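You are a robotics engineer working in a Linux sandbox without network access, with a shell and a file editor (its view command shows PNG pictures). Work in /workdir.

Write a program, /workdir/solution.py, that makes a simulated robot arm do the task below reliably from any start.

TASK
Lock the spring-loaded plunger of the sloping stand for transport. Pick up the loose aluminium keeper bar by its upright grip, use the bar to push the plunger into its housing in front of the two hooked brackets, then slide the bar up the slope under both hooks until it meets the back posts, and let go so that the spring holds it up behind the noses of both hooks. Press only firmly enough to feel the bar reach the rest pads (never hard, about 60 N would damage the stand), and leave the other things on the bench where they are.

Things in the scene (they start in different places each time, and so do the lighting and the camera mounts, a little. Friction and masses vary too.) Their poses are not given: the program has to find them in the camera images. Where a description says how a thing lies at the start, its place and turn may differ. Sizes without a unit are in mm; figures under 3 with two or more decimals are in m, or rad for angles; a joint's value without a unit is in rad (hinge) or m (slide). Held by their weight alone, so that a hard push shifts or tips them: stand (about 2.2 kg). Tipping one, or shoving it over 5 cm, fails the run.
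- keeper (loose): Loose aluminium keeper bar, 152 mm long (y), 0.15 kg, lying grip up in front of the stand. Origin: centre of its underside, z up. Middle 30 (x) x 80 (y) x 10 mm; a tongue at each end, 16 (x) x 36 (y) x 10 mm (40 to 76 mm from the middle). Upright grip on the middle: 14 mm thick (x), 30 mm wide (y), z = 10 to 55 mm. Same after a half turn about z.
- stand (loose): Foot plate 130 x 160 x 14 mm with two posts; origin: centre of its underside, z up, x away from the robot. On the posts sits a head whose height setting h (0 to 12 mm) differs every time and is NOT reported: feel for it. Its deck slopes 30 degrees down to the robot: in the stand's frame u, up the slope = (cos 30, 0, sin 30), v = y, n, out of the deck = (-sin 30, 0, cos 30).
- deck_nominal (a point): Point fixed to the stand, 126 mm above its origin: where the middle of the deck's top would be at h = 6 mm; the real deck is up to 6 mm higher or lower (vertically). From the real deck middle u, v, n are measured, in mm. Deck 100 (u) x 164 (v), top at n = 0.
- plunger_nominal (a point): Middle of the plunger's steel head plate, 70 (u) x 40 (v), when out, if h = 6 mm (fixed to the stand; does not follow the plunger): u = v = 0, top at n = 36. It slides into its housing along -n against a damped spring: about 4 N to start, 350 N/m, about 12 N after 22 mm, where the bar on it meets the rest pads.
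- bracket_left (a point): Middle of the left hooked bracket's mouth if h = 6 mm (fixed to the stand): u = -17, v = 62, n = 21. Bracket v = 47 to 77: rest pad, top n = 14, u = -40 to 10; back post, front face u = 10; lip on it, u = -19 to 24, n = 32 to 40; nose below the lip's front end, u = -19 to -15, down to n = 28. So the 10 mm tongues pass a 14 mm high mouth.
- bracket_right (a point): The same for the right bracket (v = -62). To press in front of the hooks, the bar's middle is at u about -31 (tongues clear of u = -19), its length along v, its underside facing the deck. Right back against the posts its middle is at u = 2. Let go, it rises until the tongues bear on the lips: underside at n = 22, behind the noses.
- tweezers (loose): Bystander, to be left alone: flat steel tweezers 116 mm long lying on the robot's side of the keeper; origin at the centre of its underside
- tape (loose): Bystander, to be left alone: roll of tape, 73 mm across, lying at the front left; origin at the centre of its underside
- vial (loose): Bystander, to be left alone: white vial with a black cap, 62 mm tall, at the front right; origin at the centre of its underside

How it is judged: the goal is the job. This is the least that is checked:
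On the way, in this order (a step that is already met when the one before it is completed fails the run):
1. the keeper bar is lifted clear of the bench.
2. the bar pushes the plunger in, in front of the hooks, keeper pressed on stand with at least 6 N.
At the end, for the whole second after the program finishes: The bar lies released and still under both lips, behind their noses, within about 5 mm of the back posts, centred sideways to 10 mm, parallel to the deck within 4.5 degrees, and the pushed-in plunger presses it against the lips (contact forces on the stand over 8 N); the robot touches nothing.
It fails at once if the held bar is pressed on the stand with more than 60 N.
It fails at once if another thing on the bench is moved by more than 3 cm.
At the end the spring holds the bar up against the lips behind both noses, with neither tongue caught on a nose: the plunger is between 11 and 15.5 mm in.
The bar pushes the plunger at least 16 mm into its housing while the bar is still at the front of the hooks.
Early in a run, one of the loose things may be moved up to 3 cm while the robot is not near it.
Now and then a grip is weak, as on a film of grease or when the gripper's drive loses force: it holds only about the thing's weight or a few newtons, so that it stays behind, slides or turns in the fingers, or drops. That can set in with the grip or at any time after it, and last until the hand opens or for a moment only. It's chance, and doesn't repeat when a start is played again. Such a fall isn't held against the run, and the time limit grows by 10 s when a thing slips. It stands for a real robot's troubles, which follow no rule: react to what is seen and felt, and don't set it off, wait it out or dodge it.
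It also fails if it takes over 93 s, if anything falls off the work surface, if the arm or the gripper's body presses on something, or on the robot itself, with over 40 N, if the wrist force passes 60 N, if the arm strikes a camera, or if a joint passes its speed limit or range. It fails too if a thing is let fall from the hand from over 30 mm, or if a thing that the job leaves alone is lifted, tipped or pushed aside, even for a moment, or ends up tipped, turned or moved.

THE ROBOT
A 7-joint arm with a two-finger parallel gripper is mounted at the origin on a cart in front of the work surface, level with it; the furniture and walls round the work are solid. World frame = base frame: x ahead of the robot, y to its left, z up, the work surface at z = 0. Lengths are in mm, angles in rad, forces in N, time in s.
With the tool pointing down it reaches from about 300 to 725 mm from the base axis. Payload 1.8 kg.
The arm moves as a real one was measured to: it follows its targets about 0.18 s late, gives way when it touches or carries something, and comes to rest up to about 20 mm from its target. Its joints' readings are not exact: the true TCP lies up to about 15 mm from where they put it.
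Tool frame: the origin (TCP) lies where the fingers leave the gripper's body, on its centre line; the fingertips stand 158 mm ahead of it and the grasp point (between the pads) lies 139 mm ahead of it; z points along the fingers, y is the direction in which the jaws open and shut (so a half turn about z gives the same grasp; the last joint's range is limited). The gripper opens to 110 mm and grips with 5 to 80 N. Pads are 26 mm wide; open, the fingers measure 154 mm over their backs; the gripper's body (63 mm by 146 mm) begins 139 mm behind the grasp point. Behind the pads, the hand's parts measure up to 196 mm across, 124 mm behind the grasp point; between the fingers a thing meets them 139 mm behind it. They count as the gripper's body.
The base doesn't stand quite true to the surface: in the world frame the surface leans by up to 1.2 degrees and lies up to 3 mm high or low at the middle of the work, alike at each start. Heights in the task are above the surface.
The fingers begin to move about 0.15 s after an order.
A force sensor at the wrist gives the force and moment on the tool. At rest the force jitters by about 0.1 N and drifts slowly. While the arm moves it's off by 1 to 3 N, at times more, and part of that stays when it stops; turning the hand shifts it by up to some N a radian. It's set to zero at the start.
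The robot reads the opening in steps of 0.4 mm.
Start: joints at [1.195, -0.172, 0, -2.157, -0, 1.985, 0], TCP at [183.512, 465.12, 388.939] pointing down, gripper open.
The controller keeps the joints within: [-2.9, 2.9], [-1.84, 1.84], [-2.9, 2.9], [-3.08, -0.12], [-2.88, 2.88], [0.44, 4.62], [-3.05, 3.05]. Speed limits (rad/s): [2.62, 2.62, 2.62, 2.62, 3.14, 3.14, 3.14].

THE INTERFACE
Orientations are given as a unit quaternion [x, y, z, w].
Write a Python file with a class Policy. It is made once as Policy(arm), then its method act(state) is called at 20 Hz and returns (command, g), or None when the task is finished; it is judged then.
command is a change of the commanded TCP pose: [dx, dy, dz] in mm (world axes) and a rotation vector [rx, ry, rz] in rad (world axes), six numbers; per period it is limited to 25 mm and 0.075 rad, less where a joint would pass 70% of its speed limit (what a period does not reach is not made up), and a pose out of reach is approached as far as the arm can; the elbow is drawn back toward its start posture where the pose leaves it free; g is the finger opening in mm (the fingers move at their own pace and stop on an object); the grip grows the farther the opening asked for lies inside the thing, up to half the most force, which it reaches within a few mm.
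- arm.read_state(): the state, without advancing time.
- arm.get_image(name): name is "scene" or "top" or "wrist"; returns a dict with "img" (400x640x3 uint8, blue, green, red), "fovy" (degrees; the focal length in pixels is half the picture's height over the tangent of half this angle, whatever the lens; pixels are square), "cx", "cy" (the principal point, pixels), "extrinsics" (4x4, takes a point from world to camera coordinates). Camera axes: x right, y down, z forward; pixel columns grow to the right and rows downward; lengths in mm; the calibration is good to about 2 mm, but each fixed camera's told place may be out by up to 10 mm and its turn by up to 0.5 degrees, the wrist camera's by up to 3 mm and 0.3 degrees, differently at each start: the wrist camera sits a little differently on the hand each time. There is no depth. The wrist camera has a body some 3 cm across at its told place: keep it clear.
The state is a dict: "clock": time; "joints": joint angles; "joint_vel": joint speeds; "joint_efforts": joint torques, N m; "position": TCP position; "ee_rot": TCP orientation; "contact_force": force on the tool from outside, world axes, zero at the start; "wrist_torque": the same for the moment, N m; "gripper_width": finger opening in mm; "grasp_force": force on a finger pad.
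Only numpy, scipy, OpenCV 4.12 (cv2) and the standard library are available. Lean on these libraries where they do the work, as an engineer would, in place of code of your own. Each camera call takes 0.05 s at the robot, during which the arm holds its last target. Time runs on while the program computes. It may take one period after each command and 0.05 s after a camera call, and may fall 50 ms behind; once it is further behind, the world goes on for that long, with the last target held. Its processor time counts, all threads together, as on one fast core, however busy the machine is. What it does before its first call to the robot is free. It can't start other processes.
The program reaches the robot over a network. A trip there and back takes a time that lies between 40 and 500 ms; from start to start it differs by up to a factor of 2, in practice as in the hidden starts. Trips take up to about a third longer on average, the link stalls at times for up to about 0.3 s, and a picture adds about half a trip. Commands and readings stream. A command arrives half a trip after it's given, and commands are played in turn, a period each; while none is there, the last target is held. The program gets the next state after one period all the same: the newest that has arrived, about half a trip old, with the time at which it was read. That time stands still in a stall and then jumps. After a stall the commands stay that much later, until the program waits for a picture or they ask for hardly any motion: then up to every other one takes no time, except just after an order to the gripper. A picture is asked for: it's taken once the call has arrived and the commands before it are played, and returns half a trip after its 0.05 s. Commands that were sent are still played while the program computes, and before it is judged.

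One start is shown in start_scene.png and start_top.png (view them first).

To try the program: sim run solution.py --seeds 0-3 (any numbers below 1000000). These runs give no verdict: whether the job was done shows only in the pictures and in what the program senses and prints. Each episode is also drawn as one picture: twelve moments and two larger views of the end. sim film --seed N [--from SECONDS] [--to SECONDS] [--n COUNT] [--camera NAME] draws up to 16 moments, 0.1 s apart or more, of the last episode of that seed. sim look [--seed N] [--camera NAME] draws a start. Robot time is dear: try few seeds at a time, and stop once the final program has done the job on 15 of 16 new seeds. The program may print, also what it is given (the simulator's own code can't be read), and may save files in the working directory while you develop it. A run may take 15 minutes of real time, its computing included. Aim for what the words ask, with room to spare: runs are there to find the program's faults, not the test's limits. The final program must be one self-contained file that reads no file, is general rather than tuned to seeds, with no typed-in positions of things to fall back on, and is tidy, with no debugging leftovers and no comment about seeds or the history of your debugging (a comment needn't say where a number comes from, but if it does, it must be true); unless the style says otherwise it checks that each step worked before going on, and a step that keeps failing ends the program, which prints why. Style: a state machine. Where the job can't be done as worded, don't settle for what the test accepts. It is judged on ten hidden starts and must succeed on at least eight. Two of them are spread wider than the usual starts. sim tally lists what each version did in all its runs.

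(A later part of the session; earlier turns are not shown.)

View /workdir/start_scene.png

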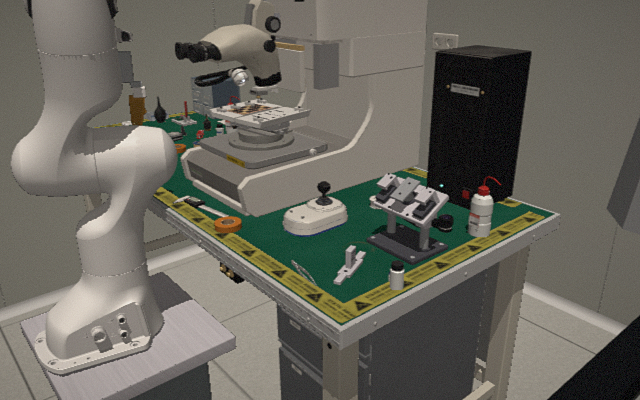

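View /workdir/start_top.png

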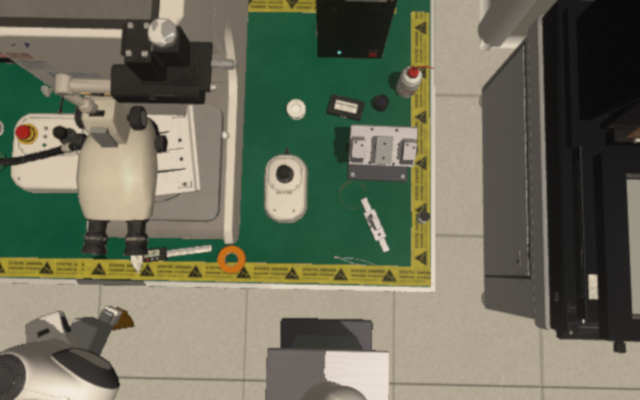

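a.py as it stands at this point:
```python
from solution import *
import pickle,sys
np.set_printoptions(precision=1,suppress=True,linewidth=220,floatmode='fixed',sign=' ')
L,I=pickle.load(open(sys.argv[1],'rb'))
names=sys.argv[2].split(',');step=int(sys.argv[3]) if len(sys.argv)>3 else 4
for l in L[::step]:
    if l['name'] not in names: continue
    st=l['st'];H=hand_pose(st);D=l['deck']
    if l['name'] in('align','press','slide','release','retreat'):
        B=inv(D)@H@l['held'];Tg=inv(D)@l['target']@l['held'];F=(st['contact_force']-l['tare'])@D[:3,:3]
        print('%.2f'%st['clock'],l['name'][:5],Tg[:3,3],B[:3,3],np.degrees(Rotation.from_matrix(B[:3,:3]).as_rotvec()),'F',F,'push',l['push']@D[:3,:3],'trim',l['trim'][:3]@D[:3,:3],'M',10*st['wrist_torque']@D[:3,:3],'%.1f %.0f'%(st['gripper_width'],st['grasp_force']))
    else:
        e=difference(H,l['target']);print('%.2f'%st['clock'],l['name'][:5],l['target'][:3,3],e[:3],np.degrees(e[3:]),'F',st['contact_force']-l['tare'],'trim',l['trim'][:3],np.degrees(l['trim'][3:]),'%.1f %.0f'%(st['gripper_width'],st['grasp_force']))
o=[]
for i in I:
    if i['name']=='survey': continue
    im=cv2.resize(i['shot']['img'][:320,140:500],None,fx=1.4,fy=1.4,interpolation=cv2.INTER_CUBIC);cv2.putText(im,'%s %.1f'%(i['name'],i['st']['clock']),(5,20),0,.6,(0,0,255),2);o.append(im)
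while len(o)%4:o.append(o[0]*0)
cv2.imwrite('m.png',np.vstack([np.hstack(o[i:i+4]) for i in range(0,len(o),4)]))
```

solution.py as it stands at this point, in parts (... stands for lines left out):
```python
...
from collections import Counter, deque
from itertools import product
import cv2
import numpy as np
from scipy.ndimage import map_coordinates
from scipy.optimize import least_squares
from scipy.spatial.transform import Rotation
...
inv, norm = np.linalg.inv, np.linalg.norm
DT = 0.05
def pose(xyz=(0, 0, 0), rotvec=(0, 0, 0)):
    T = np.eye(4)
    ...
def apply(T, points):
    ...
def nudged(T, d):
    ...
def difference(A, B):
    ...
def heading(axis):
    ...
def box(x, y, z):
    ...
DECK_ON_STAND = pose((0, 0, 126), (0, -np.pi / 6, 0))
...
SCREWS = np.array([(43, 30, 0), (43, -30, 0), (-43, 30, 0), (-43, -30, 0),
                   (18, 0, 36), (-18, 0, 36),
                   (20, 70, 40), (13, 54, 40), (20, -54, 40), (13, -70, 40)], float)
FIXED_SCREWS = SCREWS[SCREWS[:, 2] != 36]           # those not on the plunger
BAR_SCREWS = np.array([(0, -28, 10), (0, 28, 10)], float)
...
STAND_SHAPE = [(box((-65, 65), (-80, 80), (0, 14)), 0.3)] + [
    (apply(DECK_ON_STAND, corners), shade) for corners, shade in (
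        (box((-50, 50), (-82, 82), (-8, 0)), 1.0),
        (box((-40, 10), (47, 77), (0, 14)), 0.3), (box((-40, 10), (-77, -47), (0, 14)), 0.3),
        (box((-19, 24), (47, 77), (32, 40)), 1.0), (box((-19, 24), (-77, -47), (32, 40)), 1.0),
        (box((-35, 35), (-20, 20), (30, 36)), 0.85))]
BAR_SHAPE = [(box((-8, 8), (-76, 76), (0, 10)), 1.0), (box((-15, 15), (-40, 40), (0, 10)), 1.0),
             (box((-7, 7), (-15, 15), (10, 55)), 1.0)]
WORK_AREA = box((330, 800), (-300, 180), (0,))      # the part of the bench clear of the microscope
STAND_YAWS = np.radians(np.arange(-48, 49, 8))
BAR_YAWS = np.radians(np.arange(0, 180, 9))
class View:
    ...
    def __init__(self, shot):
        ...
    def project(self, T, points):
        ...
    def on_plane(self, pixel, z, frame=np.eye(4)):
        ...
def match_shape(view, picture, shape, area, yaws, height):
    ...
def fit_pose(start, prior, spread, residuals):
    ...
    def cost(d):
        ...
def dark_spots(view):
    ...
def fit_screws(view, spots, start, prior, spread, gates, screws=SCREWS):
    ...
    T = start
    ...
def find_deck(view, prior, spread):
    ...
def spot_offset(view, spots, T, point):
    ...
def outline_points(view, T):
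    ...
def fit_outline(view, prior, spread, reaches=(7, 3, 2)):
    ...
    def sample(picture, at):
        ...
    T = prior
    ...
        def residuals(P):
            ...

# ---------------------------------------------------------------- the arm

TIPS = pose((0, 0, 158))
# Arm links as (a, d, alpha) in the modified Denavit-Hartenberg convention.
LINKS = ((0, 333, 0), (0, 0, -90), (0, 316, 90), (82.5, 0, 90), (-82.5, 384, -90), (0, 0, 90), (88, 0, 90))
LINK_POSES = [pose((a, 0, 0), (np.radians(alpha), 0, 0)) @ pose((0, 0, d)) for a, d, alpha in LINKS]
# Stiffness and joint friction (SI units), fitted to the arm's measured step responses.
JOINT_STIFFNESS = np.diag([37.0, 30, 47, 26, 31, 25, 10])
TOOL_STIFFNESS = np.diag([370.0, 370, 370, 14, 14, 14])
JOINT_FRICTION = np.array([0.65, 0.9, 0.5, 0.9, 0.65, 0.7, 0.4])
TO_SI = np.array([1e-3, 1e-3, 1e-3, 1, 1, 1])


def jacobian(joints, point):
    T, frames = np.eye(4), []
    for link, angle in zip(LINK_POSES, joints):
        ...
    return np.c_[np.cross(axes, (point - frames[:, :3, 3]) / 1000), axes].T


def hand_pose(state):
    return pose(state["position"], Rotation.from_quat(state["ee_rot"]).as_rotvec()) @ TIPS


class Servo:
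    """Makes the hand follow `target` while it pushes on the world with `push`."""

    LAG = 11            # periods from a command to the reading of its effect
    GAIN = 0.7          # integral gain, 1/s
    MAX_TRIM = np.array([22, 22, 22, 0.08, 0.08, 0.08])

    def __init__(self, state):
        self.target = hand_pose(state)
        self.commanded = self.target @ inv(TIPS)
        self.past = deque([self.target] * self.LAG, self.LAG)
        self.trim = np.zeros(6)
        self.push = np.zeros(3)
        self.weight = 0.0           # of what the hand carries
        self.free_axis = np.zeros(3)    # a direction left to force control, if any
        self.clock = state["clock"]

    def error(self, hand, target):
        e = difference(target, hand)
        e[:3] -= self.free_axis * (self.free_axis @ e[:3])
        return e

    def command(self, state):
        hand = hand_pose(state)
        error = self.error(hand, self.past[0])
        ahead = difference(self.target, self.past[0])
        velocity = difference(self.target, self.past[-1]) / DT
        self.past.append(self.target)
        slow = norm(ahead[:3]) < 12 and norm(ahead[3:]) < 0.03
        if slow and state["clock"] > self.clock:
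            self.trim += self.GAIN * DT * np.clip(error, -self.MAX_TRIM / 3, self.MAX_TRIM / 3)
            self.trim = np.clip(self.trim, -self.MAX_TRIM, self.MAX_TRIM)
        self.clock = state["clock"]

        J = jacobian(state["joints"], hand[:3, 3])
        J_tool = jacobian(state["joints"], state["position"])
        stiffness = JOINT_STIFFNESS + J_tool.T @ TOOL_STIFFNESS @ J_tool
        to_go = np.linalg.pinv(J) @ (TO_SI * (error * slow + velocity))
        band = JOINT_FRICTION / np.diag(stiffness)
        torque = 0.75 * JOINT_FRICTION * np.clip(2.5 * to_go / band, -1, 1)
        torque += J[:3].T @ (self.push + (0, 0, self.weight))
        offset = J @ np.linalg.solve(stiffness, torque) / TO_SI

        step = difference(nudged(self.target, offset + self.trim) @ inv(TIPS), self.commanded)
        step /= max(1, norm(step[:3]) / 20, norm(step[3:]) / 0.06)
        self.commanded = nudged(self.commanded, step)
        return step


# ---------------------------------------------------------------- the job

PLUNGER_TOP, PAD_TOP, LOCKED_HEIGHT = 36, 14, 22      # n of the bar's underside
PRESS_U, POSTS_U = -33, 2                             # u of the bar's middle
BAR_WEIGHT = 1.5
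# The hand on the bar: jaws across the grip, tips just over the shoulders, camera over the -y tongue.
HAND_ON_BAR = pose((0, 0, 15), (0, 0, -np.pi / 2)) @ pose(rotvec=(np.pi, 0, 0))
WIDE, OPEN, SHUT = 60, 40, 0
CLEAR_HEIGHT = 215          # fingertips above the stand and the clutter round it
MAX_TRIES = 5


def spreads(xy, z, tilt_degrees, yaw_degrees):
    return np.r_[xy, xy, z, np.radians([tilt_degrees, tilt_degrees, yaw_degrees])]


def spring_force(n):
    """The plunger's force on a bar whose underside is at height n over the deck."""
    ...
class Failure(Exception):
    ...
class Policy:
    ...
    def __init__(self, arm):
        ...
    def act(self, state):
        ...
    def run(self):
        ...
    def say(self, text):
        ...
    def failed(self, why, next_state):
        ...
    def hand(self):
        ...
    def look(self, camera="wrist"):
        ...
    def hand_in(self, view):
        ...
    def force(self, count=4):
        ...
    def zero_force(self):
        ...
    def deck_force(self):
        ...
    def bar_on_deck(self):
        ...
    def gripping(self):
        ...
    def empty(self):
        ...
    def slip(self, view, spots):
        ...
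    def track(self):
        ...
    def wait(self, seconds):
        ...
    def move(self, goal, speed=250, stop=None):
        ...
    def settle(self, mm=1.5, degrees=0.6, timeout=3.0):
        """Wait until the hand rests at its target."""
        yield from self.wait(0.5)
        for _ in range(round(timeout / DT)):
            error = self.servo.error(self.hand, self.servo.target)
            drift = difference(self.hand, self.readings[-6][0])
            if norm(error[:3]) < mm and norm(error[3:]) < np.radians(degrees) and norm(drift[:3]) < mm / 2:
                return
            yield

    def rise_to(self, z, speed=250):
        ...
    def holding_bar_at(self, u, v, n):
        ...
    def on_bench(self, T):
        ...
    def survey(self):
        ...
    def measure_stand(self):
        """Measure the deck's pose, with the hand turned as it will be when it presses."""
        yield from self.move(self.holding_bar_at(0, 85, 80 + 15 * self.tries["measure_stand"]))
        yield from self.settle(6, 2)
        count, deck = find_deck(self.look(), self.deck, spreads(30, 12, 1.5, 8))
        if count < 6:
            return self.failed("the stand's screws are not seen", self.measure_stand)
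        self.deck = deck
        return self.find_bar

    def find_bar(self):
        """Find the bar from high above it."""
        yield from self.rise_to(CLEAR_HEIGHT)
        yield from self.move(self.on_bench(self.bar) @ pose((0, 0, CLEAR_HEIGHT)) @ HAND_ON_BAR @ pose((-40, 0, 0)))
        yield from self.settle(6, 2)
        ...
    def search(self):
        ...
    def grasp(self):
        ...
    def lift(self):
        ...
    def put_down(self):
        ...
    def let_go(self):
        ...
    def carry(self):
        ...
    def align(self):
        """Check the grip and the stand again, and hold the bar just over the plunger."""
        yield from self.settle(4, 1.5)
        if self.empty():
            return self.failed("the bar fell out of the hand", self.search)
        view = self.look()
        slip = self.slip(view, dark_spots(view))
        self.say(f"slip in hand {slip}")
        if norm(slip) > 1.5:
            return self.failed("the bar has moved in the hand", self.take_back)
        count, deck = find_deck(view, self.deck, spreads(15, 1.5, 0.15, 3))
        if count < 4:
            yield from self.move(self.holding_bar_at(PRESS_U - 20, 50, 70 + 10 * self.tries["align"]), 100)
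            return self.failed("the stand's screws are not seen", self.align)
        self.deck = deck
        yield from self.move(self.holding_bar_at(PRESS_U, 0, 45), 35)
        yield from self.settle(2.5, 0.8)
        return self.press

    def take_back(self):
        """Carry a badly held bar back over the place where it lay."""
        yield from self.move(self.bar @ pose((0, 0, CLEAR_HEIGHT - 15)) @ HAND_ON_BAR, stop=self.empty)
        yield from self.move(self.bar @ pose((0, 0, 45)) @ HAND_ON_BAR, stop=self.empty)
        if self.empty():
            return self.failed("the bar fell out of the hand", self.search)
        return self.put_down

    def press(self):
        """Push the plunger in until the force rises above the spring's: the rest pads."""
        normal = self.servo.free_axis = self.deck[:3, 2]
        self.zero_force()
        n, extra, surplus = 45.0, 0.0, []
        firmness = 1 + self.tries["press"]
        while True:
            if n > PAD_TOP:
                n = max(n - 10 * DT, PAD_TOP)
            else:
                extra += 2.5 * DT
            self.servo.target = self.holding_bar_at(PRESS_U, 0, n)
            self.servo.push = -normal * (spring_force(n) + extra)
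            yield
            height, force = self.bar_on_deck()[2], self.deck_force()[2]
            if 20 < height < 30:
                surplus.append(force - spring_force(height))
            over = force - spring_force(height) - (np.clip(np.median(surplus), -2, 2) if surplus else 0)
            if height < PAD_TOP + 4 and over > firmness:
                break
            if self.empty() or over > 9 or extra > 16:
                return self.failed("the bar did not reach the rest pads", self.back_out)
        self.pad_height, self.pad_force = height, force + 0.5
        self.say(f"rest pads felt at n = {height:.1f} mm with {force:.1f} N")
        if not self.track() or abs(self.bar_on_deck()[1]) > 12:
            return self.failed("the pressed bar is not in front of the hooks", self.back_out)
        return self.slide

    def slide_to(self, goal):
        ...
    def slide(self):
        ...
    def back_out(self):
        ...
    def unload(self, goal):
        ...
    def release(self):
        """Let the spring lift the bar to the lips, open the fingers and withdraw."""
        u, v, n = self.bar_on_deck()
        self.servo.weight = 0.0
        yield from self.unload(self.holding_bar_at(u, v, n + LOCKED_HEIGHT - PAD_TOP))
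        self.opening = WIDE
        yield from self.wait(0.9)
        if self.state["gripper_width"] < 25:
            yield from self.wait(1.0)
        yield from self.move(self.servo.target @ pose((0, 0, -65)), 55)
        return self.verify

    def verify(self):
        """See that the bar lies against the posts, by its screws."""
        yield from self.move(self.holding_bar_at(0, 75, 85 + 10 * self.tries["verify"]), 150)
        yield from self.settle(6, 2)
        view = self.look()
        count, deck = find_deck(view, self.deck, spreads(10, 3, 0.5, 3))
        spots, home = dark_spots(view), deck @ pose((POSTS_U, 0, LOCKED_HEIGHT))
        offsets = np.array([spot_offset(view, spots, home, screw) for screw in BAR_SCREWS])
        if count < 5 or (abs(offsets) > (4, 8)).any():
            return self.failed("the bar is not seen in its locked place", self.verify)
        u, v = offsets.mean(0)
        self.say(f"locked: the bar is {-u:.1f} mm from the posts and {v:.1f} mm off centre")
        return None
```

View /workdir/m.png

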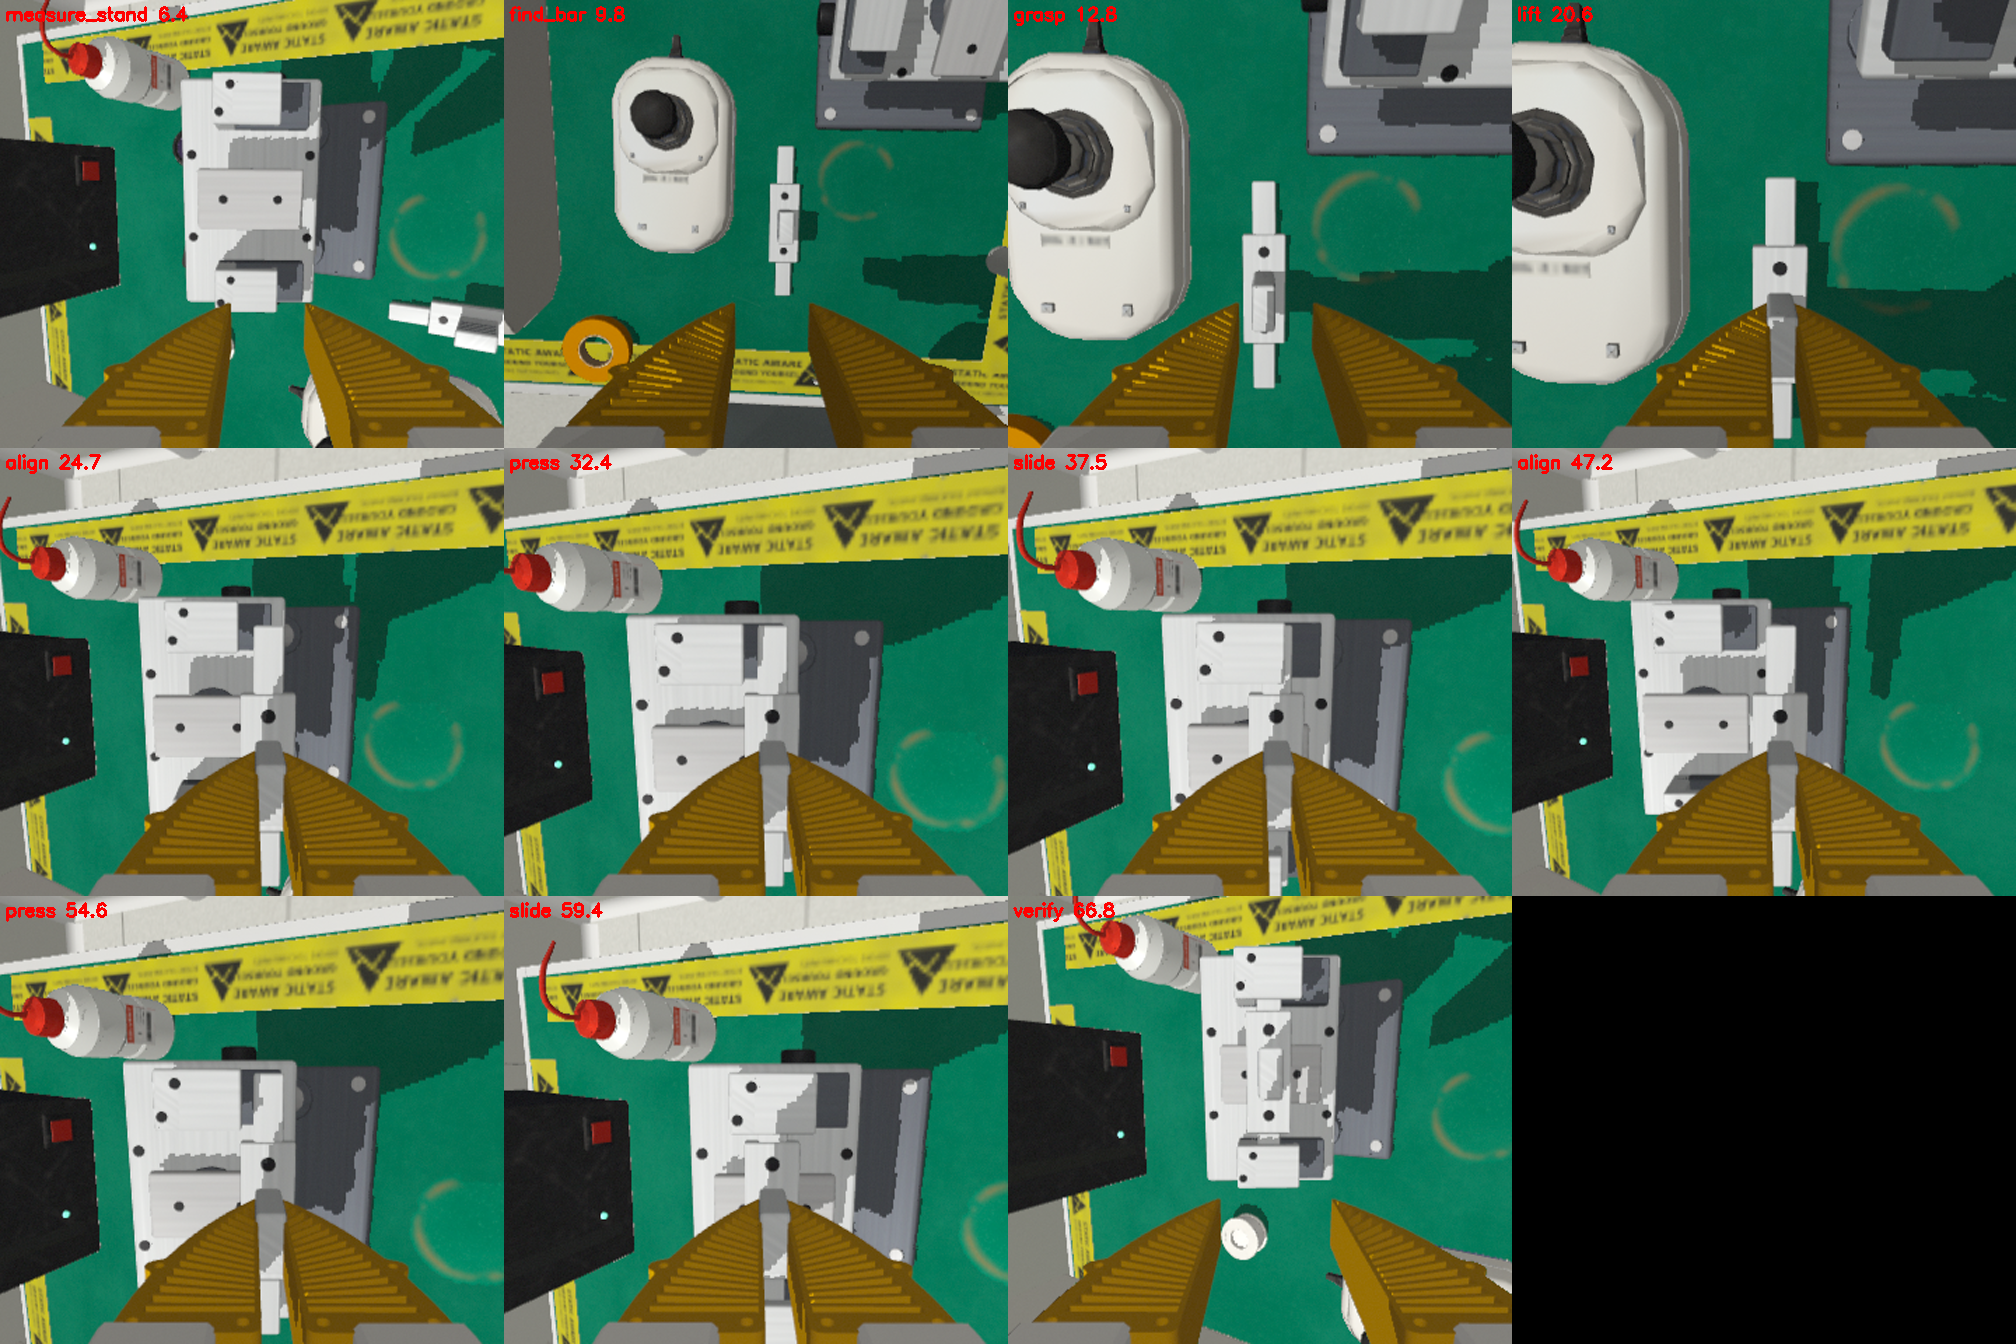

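```bash
cd /workdir; python3 a.py d/r2129995.pkl slide 8 | cut -c1-130; cat > model.py <<'E'
import numpy as np
from solution import *
MS=[4.97,0.647,3.23,3.59,1.23,1.67,0.735,1.1]
COM=np.array([[.004,.002,-.048],[-.003,-.029,.003],[.0275,.039,-.0665],[-.053,.104,.027],[-.012,.041,-.038],[.06,-.014,-.0105],[.0105,-.004,.0616],[0,0,.17]])
IN=[.02,.02,.03,.025,.025,.004,.008,.005]
def frames(q):
    T=np.eye(4);o=[]
    for l,a in zip(LINK_POSES,q):
        c,s=np.cos(a),np.sin(a);T=T@l@np.array([[c,-s,0,0],[s,c,0,0],[0,0,1,0],[0,0,0,1]]);o.append(T)
    return o
def mass(q):
    F=frames(q);M=np.diag([.195]*4+[.074]*3)
    for i in range(8):
        k=min(i,6);J=jacobian(q,apply(F[k],COM[i]*1000));J[:,k+1:]=0
        M=M+MS[i]*J[:3].T@J[:3]+IN[i]*J[3:].T@J[3:]
    return M
def tcp(q): return frames(q)[-1]@pose((0,0,190.5))
KQD=np.diag([4.,6,5,5,3,2,1]);KXD=np.diag([37.,37,37,2,2,2])
E
cat > idf.py <<'E'
from model import *
import pickle
np.set_printoptions(precision=2,suppress=True,linewidth=200)
log,ims=pickle.load(open('d/p1_2.pkl','rb'))
marks=[i[1] for i in ims if i[0]=='mark']
q0=log[marks[20]][0]['joints'];T0=tcp(q0);J=jacobian(q0,T0[:3,3]);Jp=np.linalg.pinv(J)
K=JOINT_STIFFNESS+J.T@TOOL_STIFFNESS@J;D=KQD+J.T@KXD@J;M=mass(q0)
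t=np.array([l[0]['clock'] for l in log]);Q=np.array([l[0]['joints'] for l in log])
QD=np.array([q0+Jp@(TO_SI*difference(pose(l[1],Rotation.from_quat(l[2]).as_rotvec()),T0)) for l in log])
segs=range(21,41);n=31;h=.005
A=np.array([marks[s] for s in segs])
tt=np.array([t[a:a+n]-np.median(t[a:a+n]-np.arange(n)*.05) for a in A])
def sim(x):
    delay,tf,ms,ds=x[:4];f=x[4:11];b=x[11:18]
    q=Q[A].copy();v=q*0;qd=QD[A-1].copy();Mi=inv(M*ms);out=[]
    for k in range(int(1.6/h)):
        s=(k*h-delay)/.05;i=int(np.floor(s));w=s-i
        c=QD[A+np.clip(i,-1,n-2)]*(1-w)+QD[A+np.clip(i+1,-1,n-2)]*w
        qd+=(c-qd)*min(1,h/tf)
        v=v+h*((qd-q)@K.T+b-ds*v@D.T)@Mi.T
        lam=v*0
        for _ in range(3):
            for j in range(7):
                l=np.clip(lam[:,j]-v[:,j]/Mi[j,j],-f[j]*h,f[j]*h);v+=np.outer(l-lam[:,j],Mi[j]);lam[:,j]=l
        q=q+h*v;out.append(q)
    out=np.array(out);r=[]
    for m,a in enumerate(A):
        p=np.array([np.interp(tt[m],np.arange(len(out))*h,out[:,m,j]) for j in range(7)]).T
        r.append((p-Q[a:a+n])@J.T*[1000,1000,1000,170,170,170])
    return np.array(r)
x0=np.r_[.3,.05,1,1,JOINT_FRICTION,-K@np.mean(QD[A-1]-Q[A],0)]
s=least_squares(lambda x:sim(x).ravel(),x0,diff_step=1e-2,loss='soft_l1',max_nfev=12,x_scale=np.r_[.05,.03,.2,.2,[.2]*14])
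print(s.x,s.fun.std(),sim(x0).std())
E
time python3 idf.py
```

```text
29.42 slide [-30.6  -0.0  13.1] [-32.4   1.3  12.9] [-0.0  0.0  0.0] F [-0.6  1.8 13.1] push [  0.8   0.0 -13.3] trim [ 6.2 -2.7  
29.77 slide [-27.0  -0.0  13.1] [-32.4   1.4  12.9] [ 0.0  0.0  0.0] F [-1.6  1.0 15.4] push [  2.4   0.0 -13.4] trim [ 6.2 -3.1  
30.20 slide [-23.4  -0.0  13.1] [-29.1  -0.8  12.9] [-0.1 -0.1  0.0] F [-2.8  1.1 14.0] push [  2.5   0.0 -13.2] trim [ 6.5 -3.2  
30.60 slide [-19.8  -0.0  13.1] [-23.3  -3.2  12.9] [-0.3 -0.4  0.4] F [-2.7  0.6 14.2] push [  2.5  -0.0 -13.2] trim [ 6.3 -2.5  
31.02 slide [-16.2  -0.0  13.1] [-19.4  -4.1  12.8] [-0.5 -0.4  0.4] F [-3.6 -0.1 14.1] push [  2.5   0.0 -13.1] trim [ 5.9 -1.5  
31.42 slide [-12.6  -0.0  13.1] [-15.9  -4.2  12.8] [-0.5 -0.3  0.3] F [-3.1 -0.6 14.0] push [  2.5   0.0 -13.0] trim [ 5.4 -0.4  
31.79 slide [-9.0 -0.0 13.1] [-12.5  -3.9  12.8] [-0.4 -0.3  0.2] F [-3.3 -0.7 13.8] push [  2.5   0.0 -13.0] trim [ 5.0  0.7  2.6
32.20 slide [-5.4 -0.0 13.1] [-8.8 -3.3 12.8] [-0.4 -0.3  0.1] F [-3.1 -0.8 13.8] push [  2.5  -0.0 -12.9] trim [ 4.6  1.7  2.6] M
32.60 slide [-1.8 -0.0 13.1] [-5.3 -2.7 12.7] [-0.3 -0.3  0.0] F [-3.1 -0.9 13.7] push [  2.5  -0.0 -13.0] trim [ 4.2  2.5  2.6] M
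33.02 slide [ 1.8 -0.0 13.1] [-1.7 -2.0 12.7] [-0.2 -0.2  0.0] F [-3.1 -1.1 13.6] push [  2.5   0.0 -13.0] trim [ 3.8  3.1  2.6] M
[ 0.42  0.    1.1   0.94  0.81  1.1   0.86  1.08  0.62  0.8   0.45 -0.02  2.32  0.16 -1.41  0.95 -0.72 -0.34] 0.7269861750063187 1.1960639489144815

real	0m17.660s
user	0m20.225s
sys	0m0.113s
```

```bash
cd /workdir; cat > plant.py <<'E'
from model import *
import solution
QS=np.array([1.195,-0.172,0,-2.157,0,1.985,0])
class Plant:
    def __init__(s,deck,hand,rng,mub=.17,mus=.21,delay=8,ms=2.2):
        s.deck0=deck;s.mub=mub;s.mus=mus;s.ms=ms;s.rng=rng
        q=np.array([0,-.2,-.1,-2.4,.2,2.7,1.2])
        for i in range(30): q=s.ik(q,hand@inv(TIPS),.1 if i<15 else 0)
        s.q=q;s.qd=q.copy();s.v=q*0;s.cmd=tcp(q);s.t=0
        s.f=np.array([.75,1.0,.7,1.0,.63,.77,.43])*rng.uniform(.85,1.15,7)
        s.b=np.array([0,1.0,0,-.5,.3,-.3,-.1])+rng.normal(0,.25,7)*s.f
        s.x=0;s.xv=0;s.bristle=np.zeros(2);s.F=np.zeros(3);s.Fb=rng.normal(0,1,3);s.weight=1.5
        s.cq=deque([np.zeros(6)]*(delay//2));s.sq=deque([s.read()]*(delay-delay//2));s.held=inv(HAND_ON_BAR);s.peak=0;s.hooked=False;s.rel=np.zeros(3)
    def ik(s,q,T,k):
        C=tcp(q);J=jacobian(q,C[:3,3]);Jp=np.linalg.pinv(J)
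        return q+Jp@(TO_SI*difference(T,C))+k*(np.eye(7)-Jp@J)@(QS-q)
    def read(s):
        T=tcp(s.q);return dict(clock=s.t,joints=s.q.copy(),joint_vel=s.v.copy(),position=T[:3,3],ee_rot=Rotation.from_matrix(T[:3,:3]).as_quat(),contact_force=s.F+s.Fb+s.rng.normal(0,.2,3),gripper_width=12,grasp_force=40)
    @property
    def deck(s): return s.deck0@inv(DECK_ON_STAND)@pose((s.x*1000,0,0))@DECK_ON_STAND
    def step(s,c):
        s.cq.append(c);c=s.cq.popleft();s.cmd=nudged(s.cmd,c);q0=s.qd
        s.qd=s.ik(s.ik(s.qd,s.cmd,.015),s.cmd,0)
        T=tcp(s.q);J=jacobian(s.q,T[:3,3]);K=JOINT_STIFFNESS+J.T@TOOL_STIFFNESS@J;D=.94*(KQD+J.T@KXD@J);Mi=inv(1.1*mass(s.q))
        P=(T@TIPS@s.held)[:3,3];Jb=jacobian(s.q,P)[:3];R=s.deck0[:3,:3];Jd=R.T@Jb
        ex=np.array([.866,0,-.5]);p=R.T@(P-s.deck0[:3,3])/1000;h=.00125;Fs=0
        for k in range(40):
            r=(p-ex*s.x)*1000;rv=Jd@s.v-ex*s.xv;F=np.zeros(3);N=0
            if r[2]<36 and r[0]>-50:
                N=max(0,min(8*(36-r[2]),4+.35*(36-r[2]))-15*rv[2]);F[2]+=N
                if r[2]<14: c_=max(0,10*(14-r[2])-150*rv[2]);F[2]+=c_;N+=c_
            if r[2]<=18.1 and r[0]>-27: s.hooked=True
            if r[0]<-27: s.hooked=False
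            if s.hooked:
                top=18 if r[0]<-7 else 22
                if r[2]>top+1.5 and top==18: F[0]+=max(0,10*(-7-r[0])-100*rv[0]);top=22
                if r[2]>top: c_=max(0,10*(r[2]-top)+150*rv[2]);F[2]-=c_;N+=c_
            elif r[0]>-27 and r[2]<40: F[0]-=max(0,10*(r[0]+27)+100*rv[0])
            if r[0]>2: F[0]-=max(0,10*(r[0]-2)+100*rv[0])
            s.bristle+=20000*rv[:2]*h;s.bristle*=min(1,s.mub*N/(norm(s.bristle)+1e-9));F[:2]-=s.bristle
            s.v=s.v+h*Mi@(K@(q0+(s.qd-q0)*k/40-s.q)+s.b-D@s.v+Jd.T@F-Jb[2]*s.weight)
            lam=np.zeros(7)
            for _ in range(2):
                for j in range(7):
                    l=min(max(lam[j]-s.v[j]/Mi[j,j],-s.f[j]*h),s.f[j]*h);s.v+=(l-lam[j])*Mi[j];lam[j]=l
            s.q=s.q+h*s.v;p=p+h*Jd@s.v
            s.xv+=h*(-F@ex)/s.ms;lim=h*s.mus*(s.ms*9.81+F@[.5,0,.866])/s.ms;s.xv-=min(max(s.xv,-lim),lim);s.x+=h*s.xv
            Fs=Fs+F/40
        s.F=R@Fs;s.Fd=Fs;s.rel=r;s.peak=max(s.peak,norm(Fs));s.t+=DT
        s.sq.append(s.read());return s.sq.popleft()
def trial(seed,mub,mus,verbose=False,P=None):
    rng=np.random.default_rng(seed)
    deck=pose((rng.uniform(580,700),rng.uniform(-170,-20),0),(0,0,rng.uniform(-.3,.3)))@DECK_ON_STAND
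    pl=Plant(deck,deck@pose((-37,12,64))@HAND_ON_BAR,rng,mub,mus,int(rng.integers(6,12)))
    rows=[]
    class Q(P or Policy):
        name=''
        def say(s,t):
            if verbose: print(t)
            if ' ' not in t: s.name=t; s.seq+=t[:2]+' '
        def track(s,*a):
            for _ in range(12): s.state=pl.step(np.zeros(6))
            s.deck=pl.deck@pose(rng.normal(0,.3,3));return True
        def survey(s):
            s.deck=deck;s.servo.weight=1.5;return s.align;yield
        def align(s):
            yield from s.settle(4,1.5);s.track();return (yield from s.hover())
        def verify(s): return None;yield
    p=Q(None);p.seq='';st=pl.read();vmax=0
    while pl.t<60:
        r=p.act(st)
        if r is None or r[1]==WIDE: break
        p.opening=0
        st=pl.step(r[0])
        if pl.rel[2]<30: vmax=max(vmax,abs(pl.rel[1]))
        if verbose and round(pl.t/DT)%verbose==0: print('%.2f'%pl.t,p.name,(inv(deck)@p.servo.target@p.held)[:3,3],pl.rel,pl.Fd,'stand %.1f'%(pl.x*1000))
    return 'seed %d mub %.2f mus %.2f: t %.1f rel %s stand %.1f vmax %.1f peak %.1f  %s'%(seed,mub,mus,pl.t,pl.rel,pl.x*1000,vmax,pl.peak,p.seq)
np.set_printoptions(precision=1,suppress=True,linewidth=200,floatmode='fixed',sign=' ')
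if __name__=='__main__':
    import sys
    if len(sys.argv)>1: print(trial(int(sys.argv[1]),float(sys.argv[2]),float(sys.argv[3]),int(sys.argv[4])))
    else:
        from multiprocessing import Pool
        A=[(i*4+k,a,b) for i,(a,b) in enumerate([(.17,.21),(.14,.18),(.24,.2),(.22,.3),(.32,.45),(.3,.25)]) for k in range(4)]
        print('\n'.join(Pool(4).starmap(trial,A)))
E
python3 - <<'E'
s=open('solution.py').read()
# servo with damping feed-forward
a=s.index('class Servo:');b=s.index('# ---------------------------------------------------------------- the job')
s=s[:a]+'''class Servo:
    """Makes the hand follow `target` while it pushes on the world with `push`."""

    LAG = 9             # periods from a command to the reading of its effect
    GAIN = 0.7          # integral gain, 1/s
    MAX_TRIM = np.array([22, 22, 22, 0.08, 0.08, 0.08])

    def __init__(self, state):
        self.target = hand_pose(state)
        self.commanded = self.target @ inv(TIPS)
        self.past = deque([self.target] * self.LAG, self.LAG)
        self.trim = np.zeros(6)         # learnt offset of the command: sag and model errors
        self.push = np.zeros(3)
        self.weight = 0.0               # of what the hand carries
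        self.touching = False           # in contact, errors are not the arm's own and the trim is frozen
        self.clock = state["clock"]

    def command(self, state):
        hand = hand_pose(state)
        error = difference(self.past[0], hand)
        ahead = difference(self.target, self.past[0])
        velocity = TO_SI * difference(self.target, self.past[-1]) / DT
        self.past.append(self.target)
        slow = norm(ahead[:3]) < 12 and norm(ahead[3:]) < 0.03
        if slow and not self.touching and state["clock"] > self.clock:
            self.trim += self.GAIN * DT * np.clip(error, -self.MAX_TRIM / 3, self.MAX_TRIM / 3)
            self.trim = np.clip(self.trim, -self.MAX_TRIM, self.MAX_TRIM)
        self.clock = state["clock"]

        J = jacobian(state["joints"], hand[:3, 3])
        J_tool = jacobian(state["joints"], state["position"])
        J_inverse = np.linalg.pinv(J)
        stiffness = JOINT_STIFFNESS + J_tool.T @ TOOL_STIFFNESS @ J_tool
        damping = JOINT_DAMPING + J_tool.T @ TOOL_DAMPING @ J_tool
        to_go = J_inverse @ (TO_SI * error * slow + velocity)
        band = JOINT_FRICTION / np.diag(stiffness)
        torque = 0.75 * JOINT_FRICTION * np.clip(2.5 * to_go / band, -1, 1)
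        torque += damping @ J_inverse @ velocity * min(1, 0.1 / (norm(velocity[:3]) + 0.2 * norm(velocity[3:]) + 1e-9))
        torque += J[:3].T @ (self.push + (0, 0, self.weight))
        offset = J @ np.linalg.solve(stiffness, torque) / TO_SI

        step = difference(nudged(self.target, offset + self.trim) @ inv(TIPS), self.commanded)
        step /= max(1, norm(step[:3]) / 22, norm(step[3:]) / 0.06)
        self.commanded = nudged(self.commanded, step)
        return step


'''+s[b:]
s=s.replace('''JOINT_FRICTION = np.array([0.65, 0.9, 0.5, 0.9, 0.65, 0.7, 0.4])''','''JOINT_DAMPING = np.diag([3.8, 5.6, 4.7, 4.7, 2.8, 1.9, 0.9])
TOOL_DAMPING = np.diag([35.0, 35, 35, 1.9, 1.9, 1.9])
JOINT_FRICTION = np.array([0.7, 1.0, 0.65, 1.0, 0.63, 0.75, 0.42])''').replace("# Stiffness and joint friction","# Stiffness, damping and joint friction")
s=s.replace("error = self.servo.error(self.hand, self.servo.target)","error = difference(self.hand, self.servo.target)")
s=s.replace('''        self.deck = deck
        yield from self.move(self.holding_bar_at(PRESS_U, 0, 45), 35)
        yield from self.settle(2.5, 0.8)
        return self.press
''','''        self.deck = deck
        return (yield from self.hover())

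    def hover(self):
        yield from self.move(self.holding_bar_at(PRESS_U, 0, HOVER), 35)
        yield from self.settle(1.2, 0.5)
        return self.press
''')
s=s.replace("PRESS_U, POSTS_U = -33, 2                             # u of the bar's middle","PRESS_U, NOSE_U, PAST_NOSE_U, POSTS_U = -31, -27, -7, 2   # u of the bar's middle")
s=s.replace("PLUNGER_TOP, PAD_TOP, LOCKED_HEIGHT = 36, 14, 22      #","HOVER, PLUNGER_TOP, LOCKED, UNDER_NOSE, PAD_TOP = 47, 36, 22, 18, 14   #")
s=s.replace("LOCKED_HEIGHT","LOCKED")
a=s.index('    def press(self):');b=s.index('    def verify(self):')
s=s[:a]+'''    def drive(self, u, n, along, down):
        """Aim the bar at (u, 0, n) and push it up the slope and into the deck."""
        self.servo.target = self.holding_bar_at(u, 0, n)
        self.servo.push = self.deck[:3, :3] @ (along, 0, -down)

    def press(self):
        """Push the plunger in until the force rises above the spring's: the rest pads."""
        self.zero_force()
        n, extra, surplus = float(HOVER), 0.0, []
        while True:
            if n > PAD_TOP:
                n = max(n - (10 if n > UNDER_NOSE else 6) * DT, PAD_TOP)
            else:
                extra += 1.5 * DT
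            self.drive(PRESS_U, n, 0, spring_force(n) + extra)
            yield
            height, force = self.bar_on_deck()[2], self.deck_force()[2]
            self.servo.touching = height < 24
            if 20 < height < 30:
                surplus.append(force - spring_force(height))
            over = force - spring_force(height) - (np.clip(np.median(surplus), -2, 2) if surplus else 0)
            if height < PAD_TOP + 4 and over > 1.2:
                break
            if self.empty() or over > 9 or extra > 10:
                return self.failed("the bar did not reach the rest pads", self.back_out)
        self.say(f"rest pads felt at n = {height:.1f} mm with {force:.1f} N")
        self.drive(PRESS_U, PAD_TOP, 0, spring_force(PAD_TOP))
        yield
        if not self.track():
            return self.failed("the pressed bar is not in front of the hooks", self.back_out)
        return self.enter

    def enter(self):
        start = self.bar_on_deck()[0]
        for t in np.arange(1, JN + 1) / JN:
            self.drive(start + JD * t, PAD_TOP, 2.5, spring_force(PAD_TOP) + JX)
            yield
        for t in np.arange(1, JR + 1) / JR:
            self.drive(start + JD, PAD_TOP + t * (UNDER_NOSE - PAD_TOP), 2.5 * (1 - t), spring_force(PAD_TOP) * (1 - t) + 2 * t)
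            yield
        yield from self.wait(0.2)
        seen = self.track()
        u, v, n = self.bar_on_deck()
        self.say(f"entered to u = {u:.1f}, v = {v:.1f} mm")
        if not seen or u < NOSE_U + 1.5:
            return self.failed("the bar did not pass under the hooks", self.back_out)
        return self.slide

    def slide(self):
        """Slide the bar under the hooks until it meets the back posts."""
        u, _, n = self.bar_on_deck()
        along, overtime = 3.0, 0.0
        while overtime < 2.5 and self.bar_on_deck()[0] < POSTS_U - 0.5 and -self.deck_force()[0] < 7.5:
            if u < POSTS_U:
                u += 9 * DT
            else:
                overtime += DT
                along += 1.5 * DT
            self.drive(u, UNDER_NOSE if u < PAST_NOSE_U else LOCKED, along, 1.5)
            yield
        seen = self.track()
        u, v, _ = self.bar_on_deck()
        self.say(f"slid to u = {u:.1f}, v = {v:.1f} mm")
        if not seen or u < POSTS_U - 1.5:
            return self.failed("the bar is short of the posts", self.slide)
        return self.release

    def back_out(self):
        """Raise the bar off the plunger."""
        self.servo.push = np.zeros(3)
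        yield from self.move(self.holding_bar_at(PRESS_U - 4, 0, HOVER), 30)
        self.servo.touching = False
        yield from self.move(self.holding_bar_at(PRESS_U - 4, 12, 64), 60)
        return self.align

    def release(self):
        """Leave the bar to the spring, open the fingers and withdraw."""
        self.servo.target, self.servo.push, self.servo.weight = self.hand, np.zeros(3), 0.0
        yield from self.wait(0.6)
        self.opening = WIDE
        yield from self.wait(0.9)
        if self.state["gripper_width"] < 25:
            yield from self.wait(1.0)
        self.servo.touching = False
        yield from self.move(self.servo.target @ pose((0, 0, -65)), 55)
        return self.verify

'''+s[b:]
s=s.replace("MAX_TRIES = 5\n","MAX_TRIES = 5\nJN, JD, JX, JR = 4, 16, 0, 4\n")
open('solution.py','w').write(s)
E
export OMP_NUM_THREADS=1 OPENBLAS_NUM_THREADS=1; python3 plant.py 0 .17 .21 1 | awk '/enter/ || NR%5==0 || /seed/'; time python3 plant.py
```

```text
0.15 align [-37.0  12.0  64.0] [-38.6  11.9  63.4] [ 0.0  0.0  0.0] stand 0.0
0.40 align [-37.0  12.0  64.0] [-39.1  11.8  63.3] [ 0.0  0.0  0.0] stand 0.0
1.25 align [-36.6  11.1  62.8] [-39.2  11.3  63.1] [ 0.0  0.0  0.0] stand 0.0
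1.50 align [-34.6   7.0  57.0] [-39.6  10.3  62.5] [ 0.0  0.0  0.0] stand 0.0
1.75 align [-32.3   2.3  50.5] [-39.2   5.0  57.7] [ 0.0  0.0  0.0] stand 0.0
2.00 align [-31.2   0.1  47.3] [-36.9   0.2  50.3] [ 0.0  0.0  0.0] stand 0.0
2.25 align [-31.2   0.1  47.3] [-36.0  -1.5  47.4] [ 0.0  0.0  0.0] stand 0.0
2.50 align [-31.2   0.1  47.3] [-35.1  -1.5  47.7] [ 0.0  0.0  0.0] stand 0.0
2.75 align [-31.2   0.1  47.3] [-34.4  -0.9  47.8] [ 0.0  0.0  0.0] stand 0.0
3.00 align [-31.2   0.1  47.3] [-33.8   0.3  47.9] [ 0.0  0.0  0.0] stand 0.0
3.25 align [-31.2   0.1  47.3] [-33.2  -0.1  48.0] [ 0.0  0.0  0.0] stand 0.0
3.50 align [-31.2   0.1  47.3] [-32.6  -1.2  48.1] [ 0.0  0.0  0.0] stand 0.0
3.75 align [-31.2   0.1  47.3] [-32.3  -0.8  48.1] [ 0.0  0.0  0.0] stand 0.0
4.00 align [-31.2   0.1  47.3] [-32.3   1.0  48.1] [ 0.0  0.0  0.0] stand 0.0
4.25 align [-31.2   0.1  47.3] [-32.3   0.9  48.0] [ 0.0  0.0  0.0] stand 0.0
4.50 align [-31.2   0.1  47.3] [-32.2  -1.1  47.9] [ 0.0  0.0  0.0] stand 0.0
4.75 align [-31.2   0.1  47.3] [-32.1  -1.4  47.9] [ 0.0  0.0  0.0] stand 0.0
5.00 align [-31.2   0.1  47.3] [-32.0   0.5  48.0] [ 0.0  0.0  0.0] stand 0.0
5.25 align [-31.2   0.1  47.3] [-32.1   1.4  48.0] [ 0.0  0.0  0.0] stand 0.0
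5.50 align [-31.2   0.1  47.3] [-32.0  -0.5  47.8] [ 0.0  0.0  0.0] stand 0.0
5.70 press [-31.2   0.1  45.3] [-31.9  -1.6  47.8] [ 0.0  0.0  0.0] stand 0.0
5.95 press [-31.2   0.1  42.8] [-31.0   0.5  45.6] [ 0.0  0.0  0.0] stand 0.0
6.20 press [-31.2   0.1  40.3] [-31.0   0.8  42.3] [ 0.0  0.0  0.0] stand 0.0
6.45 press [-31.2   0.1  37.8] [-30.9   0.6  39.7] [ 0.0  0.0  0.0] stand 0.0
6.70 press [-31.2   0.1  35.3] [-30.9   0.4  37.4] [ 0.0  0.0  0.0] stand 0.0
6.95 press [-31.2   0.1  32.8] [-31.2   0.3  34.8] [-0.1 -0.1  4.5] stand 0.0
7.20 press [-31.2   0.1  30.3] [-31.2   0.3  32.5] [-0.0 -0.1  5.3] stand 0.0
7.45 press [-31.2   0.1  27.8] [-31.2   0.3  29.9] [-0.0 -0.2  6.2] stand 0.0
7.70 press [-31.2   0.1  25.3] [-31.2   0.3  27.4] [ 0.0 -0.2  7.1] stand 0.0
7.95 press [-31.2   0.1  22.8] [-31.2   0.3  24.9] [ 0.0 -0.3  8.0] stand 0.0
8.20 press [-31.2   0.1  20.3] [-31.2   0.3  22.4] [ 0.0 -0.4  8.8] stand 0.0
8.45 press [-31.2   0.1  18.0] [-31.2   0.3  19.8] [ 0.1 -0.5  9.7] stand 0.0
8.70 press [-31.2   0.1  16.5] [-31.2   0.3  17.5] [ 0.1 -0.5 10.5] stand 0.0
8.95 press [-31.2   0.1  15.0] [-31.2   0.3  16.1] [ 0.1 -0.5 11.0] stand 0.0
9.20 press [-31.2   0.1  14.3] [-31.2   0.2  14.6] [ 0.1 -0.6 11.5] stand 0.0
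9.45 press [-31.2   0.1  14.3] [-31.3   0.2  14.1] [  1.2   0.3  11.7] stand 0.0
9.70 press [-31.2   0.1  14.3] [-31.2   0.2  14.1] [  1.1   0.2  11.7] stand 0.0
9.95 press [-31.2   0.1  14.3] [-31.2   0.2  14.1] [  1.1   0.2  11.7] stand 0.0
10.20 press [-31.2   0.1  14.3] [-31.2   0.2  14.1] [  1.0   0.2  11.7] stand 0.0
10.45 press [-31.2   0.1  14.3] [-31.2   0.2  14.1] [  1.0   0.2  11.7] stand 0.0
10.70 press [-31.2   0.1  14.3] [-31.2   0.2  14.1] [  1.1   0.2  11.7] stand 0.0
10.95 press [-31.2   0.1  14.3] [-31.3   0.2  14.1] [  1.1   0.3  11.7] stand 0.0
11.20 press [-31.2   0.1  14.3] [-31.3   0.2  14.0] [  1.2   0.3  11.7] stand 0.0
11.45 press [-31.2   0.1  14.3] [-31.3   0.2  14.0] [  1.3   0.3  11.7] stand 0.0
11.70 press [-31.2   0.1  14.3] [-31.3   0.2  14.0] [  1.4   0.3  11.7] stand 0.0
11.95 press [-31.2   0.1  14.3] [-31.3   0.2  14.0] [  1.5   0.4  11.7] stand 0.0
12.20 press [-31.2   0.1  14.3] [-31.3   0.2  14.0] [  1.6   0.4  11.9] stand 0.0
12.45 press [-31.2   0.1  14.3] [-31.3   0.2  14.0] [  1.7   0.4  12.1] stand 0.0
12.70 press [-31.2   0.1  14.3] [-31.3   0.2  13.9] [  1.8   0.4  12.2] stand 0.0
12.95 press [-31.2   0.1  14.3] [-31.3   0.2  13.9] [  1.9   0.4  12.4] stand 0.0
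13.20 press [-31.2   0.1  14.3] [-31.3   0.2  13.9] [  2.0   0.5  12.5] stand 0.0
13.45 press [-31.2   0.1  14.3] [-31.3   0.2  13.9] [  2.1   0.5  12.7] stand 0.0
13.70 press [-31.2   0.1  14.3] [-31.3   0.2  13.9] [  2.1   0.5  12.9] stand 0.0
enter
14.40 enter [-27.2  -0.4  13.7] [-31.2   0.2  13.9] [-0.0  0.1 12.6] stand 0.0
14.45 enter [-23.2  -0.4  13.7] [-31.2   0.2  13.9] [-0.1  0.1 12.6] stand 0.0
14.50 enter [-19.2  -0.4  13.7] [-31.2   0.2  13.9] [-0.2  0.1 12.6] stand 0.0
14.55 enter [-15.2  -0.4  13.7] [-30.9   0.2  14.1] [-1.1  0.1 12.1] stand 0.1
14.60 enter [-15.2  -0.4  14.7] [-29.2   0.0  14.8] [-1.9  0.2 11.3] stand 1.3
14.65 enter [-15.2  -0.4  15.7] [-25.6  -0.3  16.3] [-1.8  0.2 10.7] stand 3.3
14.70 enter [-15.2  -0.4  16.7] [-21.7  -0.8  17.9] [-1.7  0.2 10.1] stand 5.9
14.75 enter [-15.2  -0.4  17.7] [-19.9  -1.4  18.7] [-2.4  1.2  3.3] stand 8.2
14.80 enter [-15.2  -0.4  17.7] [-19.9  -1.1  18.6] [-1.2 -0.0  3.8] stand 8.7
14.85 enter [-15.2  -0.4  17.7] [-19.9  -1.4  18.7] [-0.1  0.2  3.9] stand 8.7
14.90 enter [-15.2  -0.4  17.7] [-19.9  -1.2  18.9] [-0.4 -0.0  1.5] stand 8.7
14.95 enter [-15.2  -0.4  17.7] [-19.9  -1.2  19.0] [-0.6  0.7 -0.6] stand 8.7
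entered to u = -20.1, v = -1.1 mm
15.70 slide [-11.1  -0.1  13.3] [-20.0  -1.2  19.0] [ 2.0 -0.7  0.2] stand 8.7
15.95 slide [-8.9 -0.1 13.3] [-14.5  -1.1  18.8] [-3.1  0.1  1.8] stand 8.7
16.20 slide [-6.6 -0.1 13.3] [-14.2  -1.1  18.9] [-3.1 -0.4  0.8] stand 8.7
16.45 slide [-4.4 -0.1 13.3] [-10.1  -1.1  18.7] [-2.9  0.1  2.9] stand 8.7
16.70 slide [-2.1 -0.1 13.3] [-6.9 -1.3 18.7] [-2.7  0.1  4.2] stand 8.7
16.95 slide [ 0.1 -0.1 13.3] [ 2.1 -0.4 22.4] [-1.7 -0.1  4.4] stand 9.3
17.70 release [10.2 -0.4 17.6] [ 2.1 -0.4 22.2] [-2.3 -1.0  6.4] stand 9.3
17.95 release [10.2 -0.4 17.6] [ 2.2 -0.4 22.3] [-2.7 -0.9  5.8] stand 9.3
18.20 release [10.2 -0.4 17.6] [ 2.1 -0.4 22.4] [-1.4 -0.8  5.1] stand 9.3
seed 0 mub 0.17 mus 0.21: t 18.2 rel [ 2.1 -0.4 22.4] stand 9.3 vmax 1.4 peak 13.1  su al pr en sl re 
seed 0 mub 0.17 mus 0.21: t 18.2 rel [ 2.1 -0.4 22.4] stand 9.3 vmax 1.4 peak 13.1  su al pr en sl re 
seed 1 mub 0.17 mus 0.21: t 13.8 rel [  2.1   4.3  22.5] stand 11.1 vmax 4.4 peak 14.6  su al pr en sl re 
seed 2 mub 0.17 mus 0.21: t 16.3 rel [ 2.0 -3.3 22.7] stand 9.6 vmax 3.7 peak 13.3  su al pr en sl re 
seed 3 mub 0.17 mus 0.21: t 16.0 rel [ 2.0 -3.5 22.5] stand 11.2 vmax 3.6 peak 13.2  su al pr en sl re 
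seed 4 mub 0.14 mus 0.18: t 53.8 rel [  1.9   0.0  22.5] stand 60.8 vmax 1.4 peak 14.1  su al pr en ba al pr en ba al pr en sl re 
seed 5 mub 0.14 mus 0.18: t 60.0 rel [-31.5   0.5  13.9] stand 68.7 vmax 1.9 peak 14.1  su al pr en ba al pr en ba al pr en ba al pr 
seed 6 mub 0.14 mus 0.18: t 60.6 rel [-27.0   0.9  28.9] stand 87.4 vmax 4.1 peak 13.9  su al pr en ba al pr en ba al pr en ba al pr en ba 
seed 7 mub 0.14 mus 0.18: t 60.0 rel [  2.6   6.8  24.1] stand -134.7 vmax 12.6 peak 23.8  su al pr en ba al pr en ba al pr ba al pr ba al 
seed 8 mub 0.24 mus 0.20: t 60.0 rel [-32.7  -0.4  46.4] stand 95.4 vmax 1.4 peak 14.1  su al pr en ba al pr en ba al pr en ba al pr en ba al 
seed 9 mub 0.24 mus 0.20: t 60.0 rel [-31.0  -0.1  31.7] stand 87.5 vmax 3.8 peak 13.9  su al pr en ba al pr en ba al pr en ba al pr en ba al pr 
seed 10 mub 0.24 mus 0.20: t 60.0 rel [-31.5  -0.4  45.8] stand 84.5 vmax 1.3 peak 13.9  su al pr en ba al pr en ba al pr en ba al pr en ba al 
seed 11 mub 0.24 mus 0.20: t 60.0 rel [-34.2  12.1  62.6] stand 93.3 vmax 1.4 peak 13.9  su al pr en ba al pr en ba al pr en ba al pr en ba al 
seed 12 mub 0.22 mus 0.30: t 13.5 rel [  2.0   2.2  22.6] stand 0.0 vmax 2.3 peak 13.6  su al pr en sl re 
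seed 13 mub 0.22 mus 0.30: t 13.7 rel [ 2.1 -3.7 22.4] stand 0.3 vmax 3.7 peak 14.7  su al pr en sl re 
seed 14 mub 0.22 mus 0.30: t 14.8 rel [ 2.0 -2.2 22.5] stand 0.0 vmax 3.1 peak 14.0  su al pr en sl re 
seed 15 mub 0.22 mus 0.30: t 12.0 rel [  2.2   1.2  22.7] stand 0.4 vmax 1.3 peak 15.1  su al pr en sl re 
seed 16 mub 0.32 mus 0.45: t 14.1 rel [  2.2   2.7  22.4] stand 0.3 vmax 2.8 peak 15.7  su al pr en sl re 
seed 17 mub 0.32 mus 0.45: t 16.0 rel [ 2.2 -2.1 22.6] stand 0.5 vmax 3.3 peak 15.0  su al pr en sl re 
seed 18 mub 0.32 mus 0.45: t 15.2 rel [ 2.1 -1.7 22.6] stand 0.4 vmax 2.4 peak 14.9  su al pr en sl re 
seed 19 mub 0.32 mus 0.45: t 15.5 rel [  2.3   1.5  22.2] stand 0.4 vmax 1.6 peak 14.0  su al pr en sl re 
seed 20 mub 0.30 mus 0.25: t 59.9 rel [ 1.9 -1.6 23.3] stand 74.8 vmax 2.2 peak 16.6  su al pr en ba al pr en ba al pr en ba al pr en ba al pr en sl re 
seed 21 mub 0.30 mus 0.25: t 60.0 rel [ 2.3 -7.9 23.7] stand -182.3 vmax 9.2 peak 25.0  su al pr en ba al pr en ba al pr ba al pr ba al pr ba 
seed 22 mub 0.30 mus 0.25: t 60.0 rel [  2.3   6.1  23.8] stand -109.0 vmax 7.1 peak 21.6  su al pr en ba al pr en ba al pr en ba al pr ba al 
seed 23 mub 0.30 mus 0.25: t 26.3 rel [ 0.7 -0.2 23.3] stand 31.6 vmax 2.1 peak 14.8  su al pr en ba al pr en sl re 

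real	0m39.924s
user	2m2.937s
sys	0m0.193s
```

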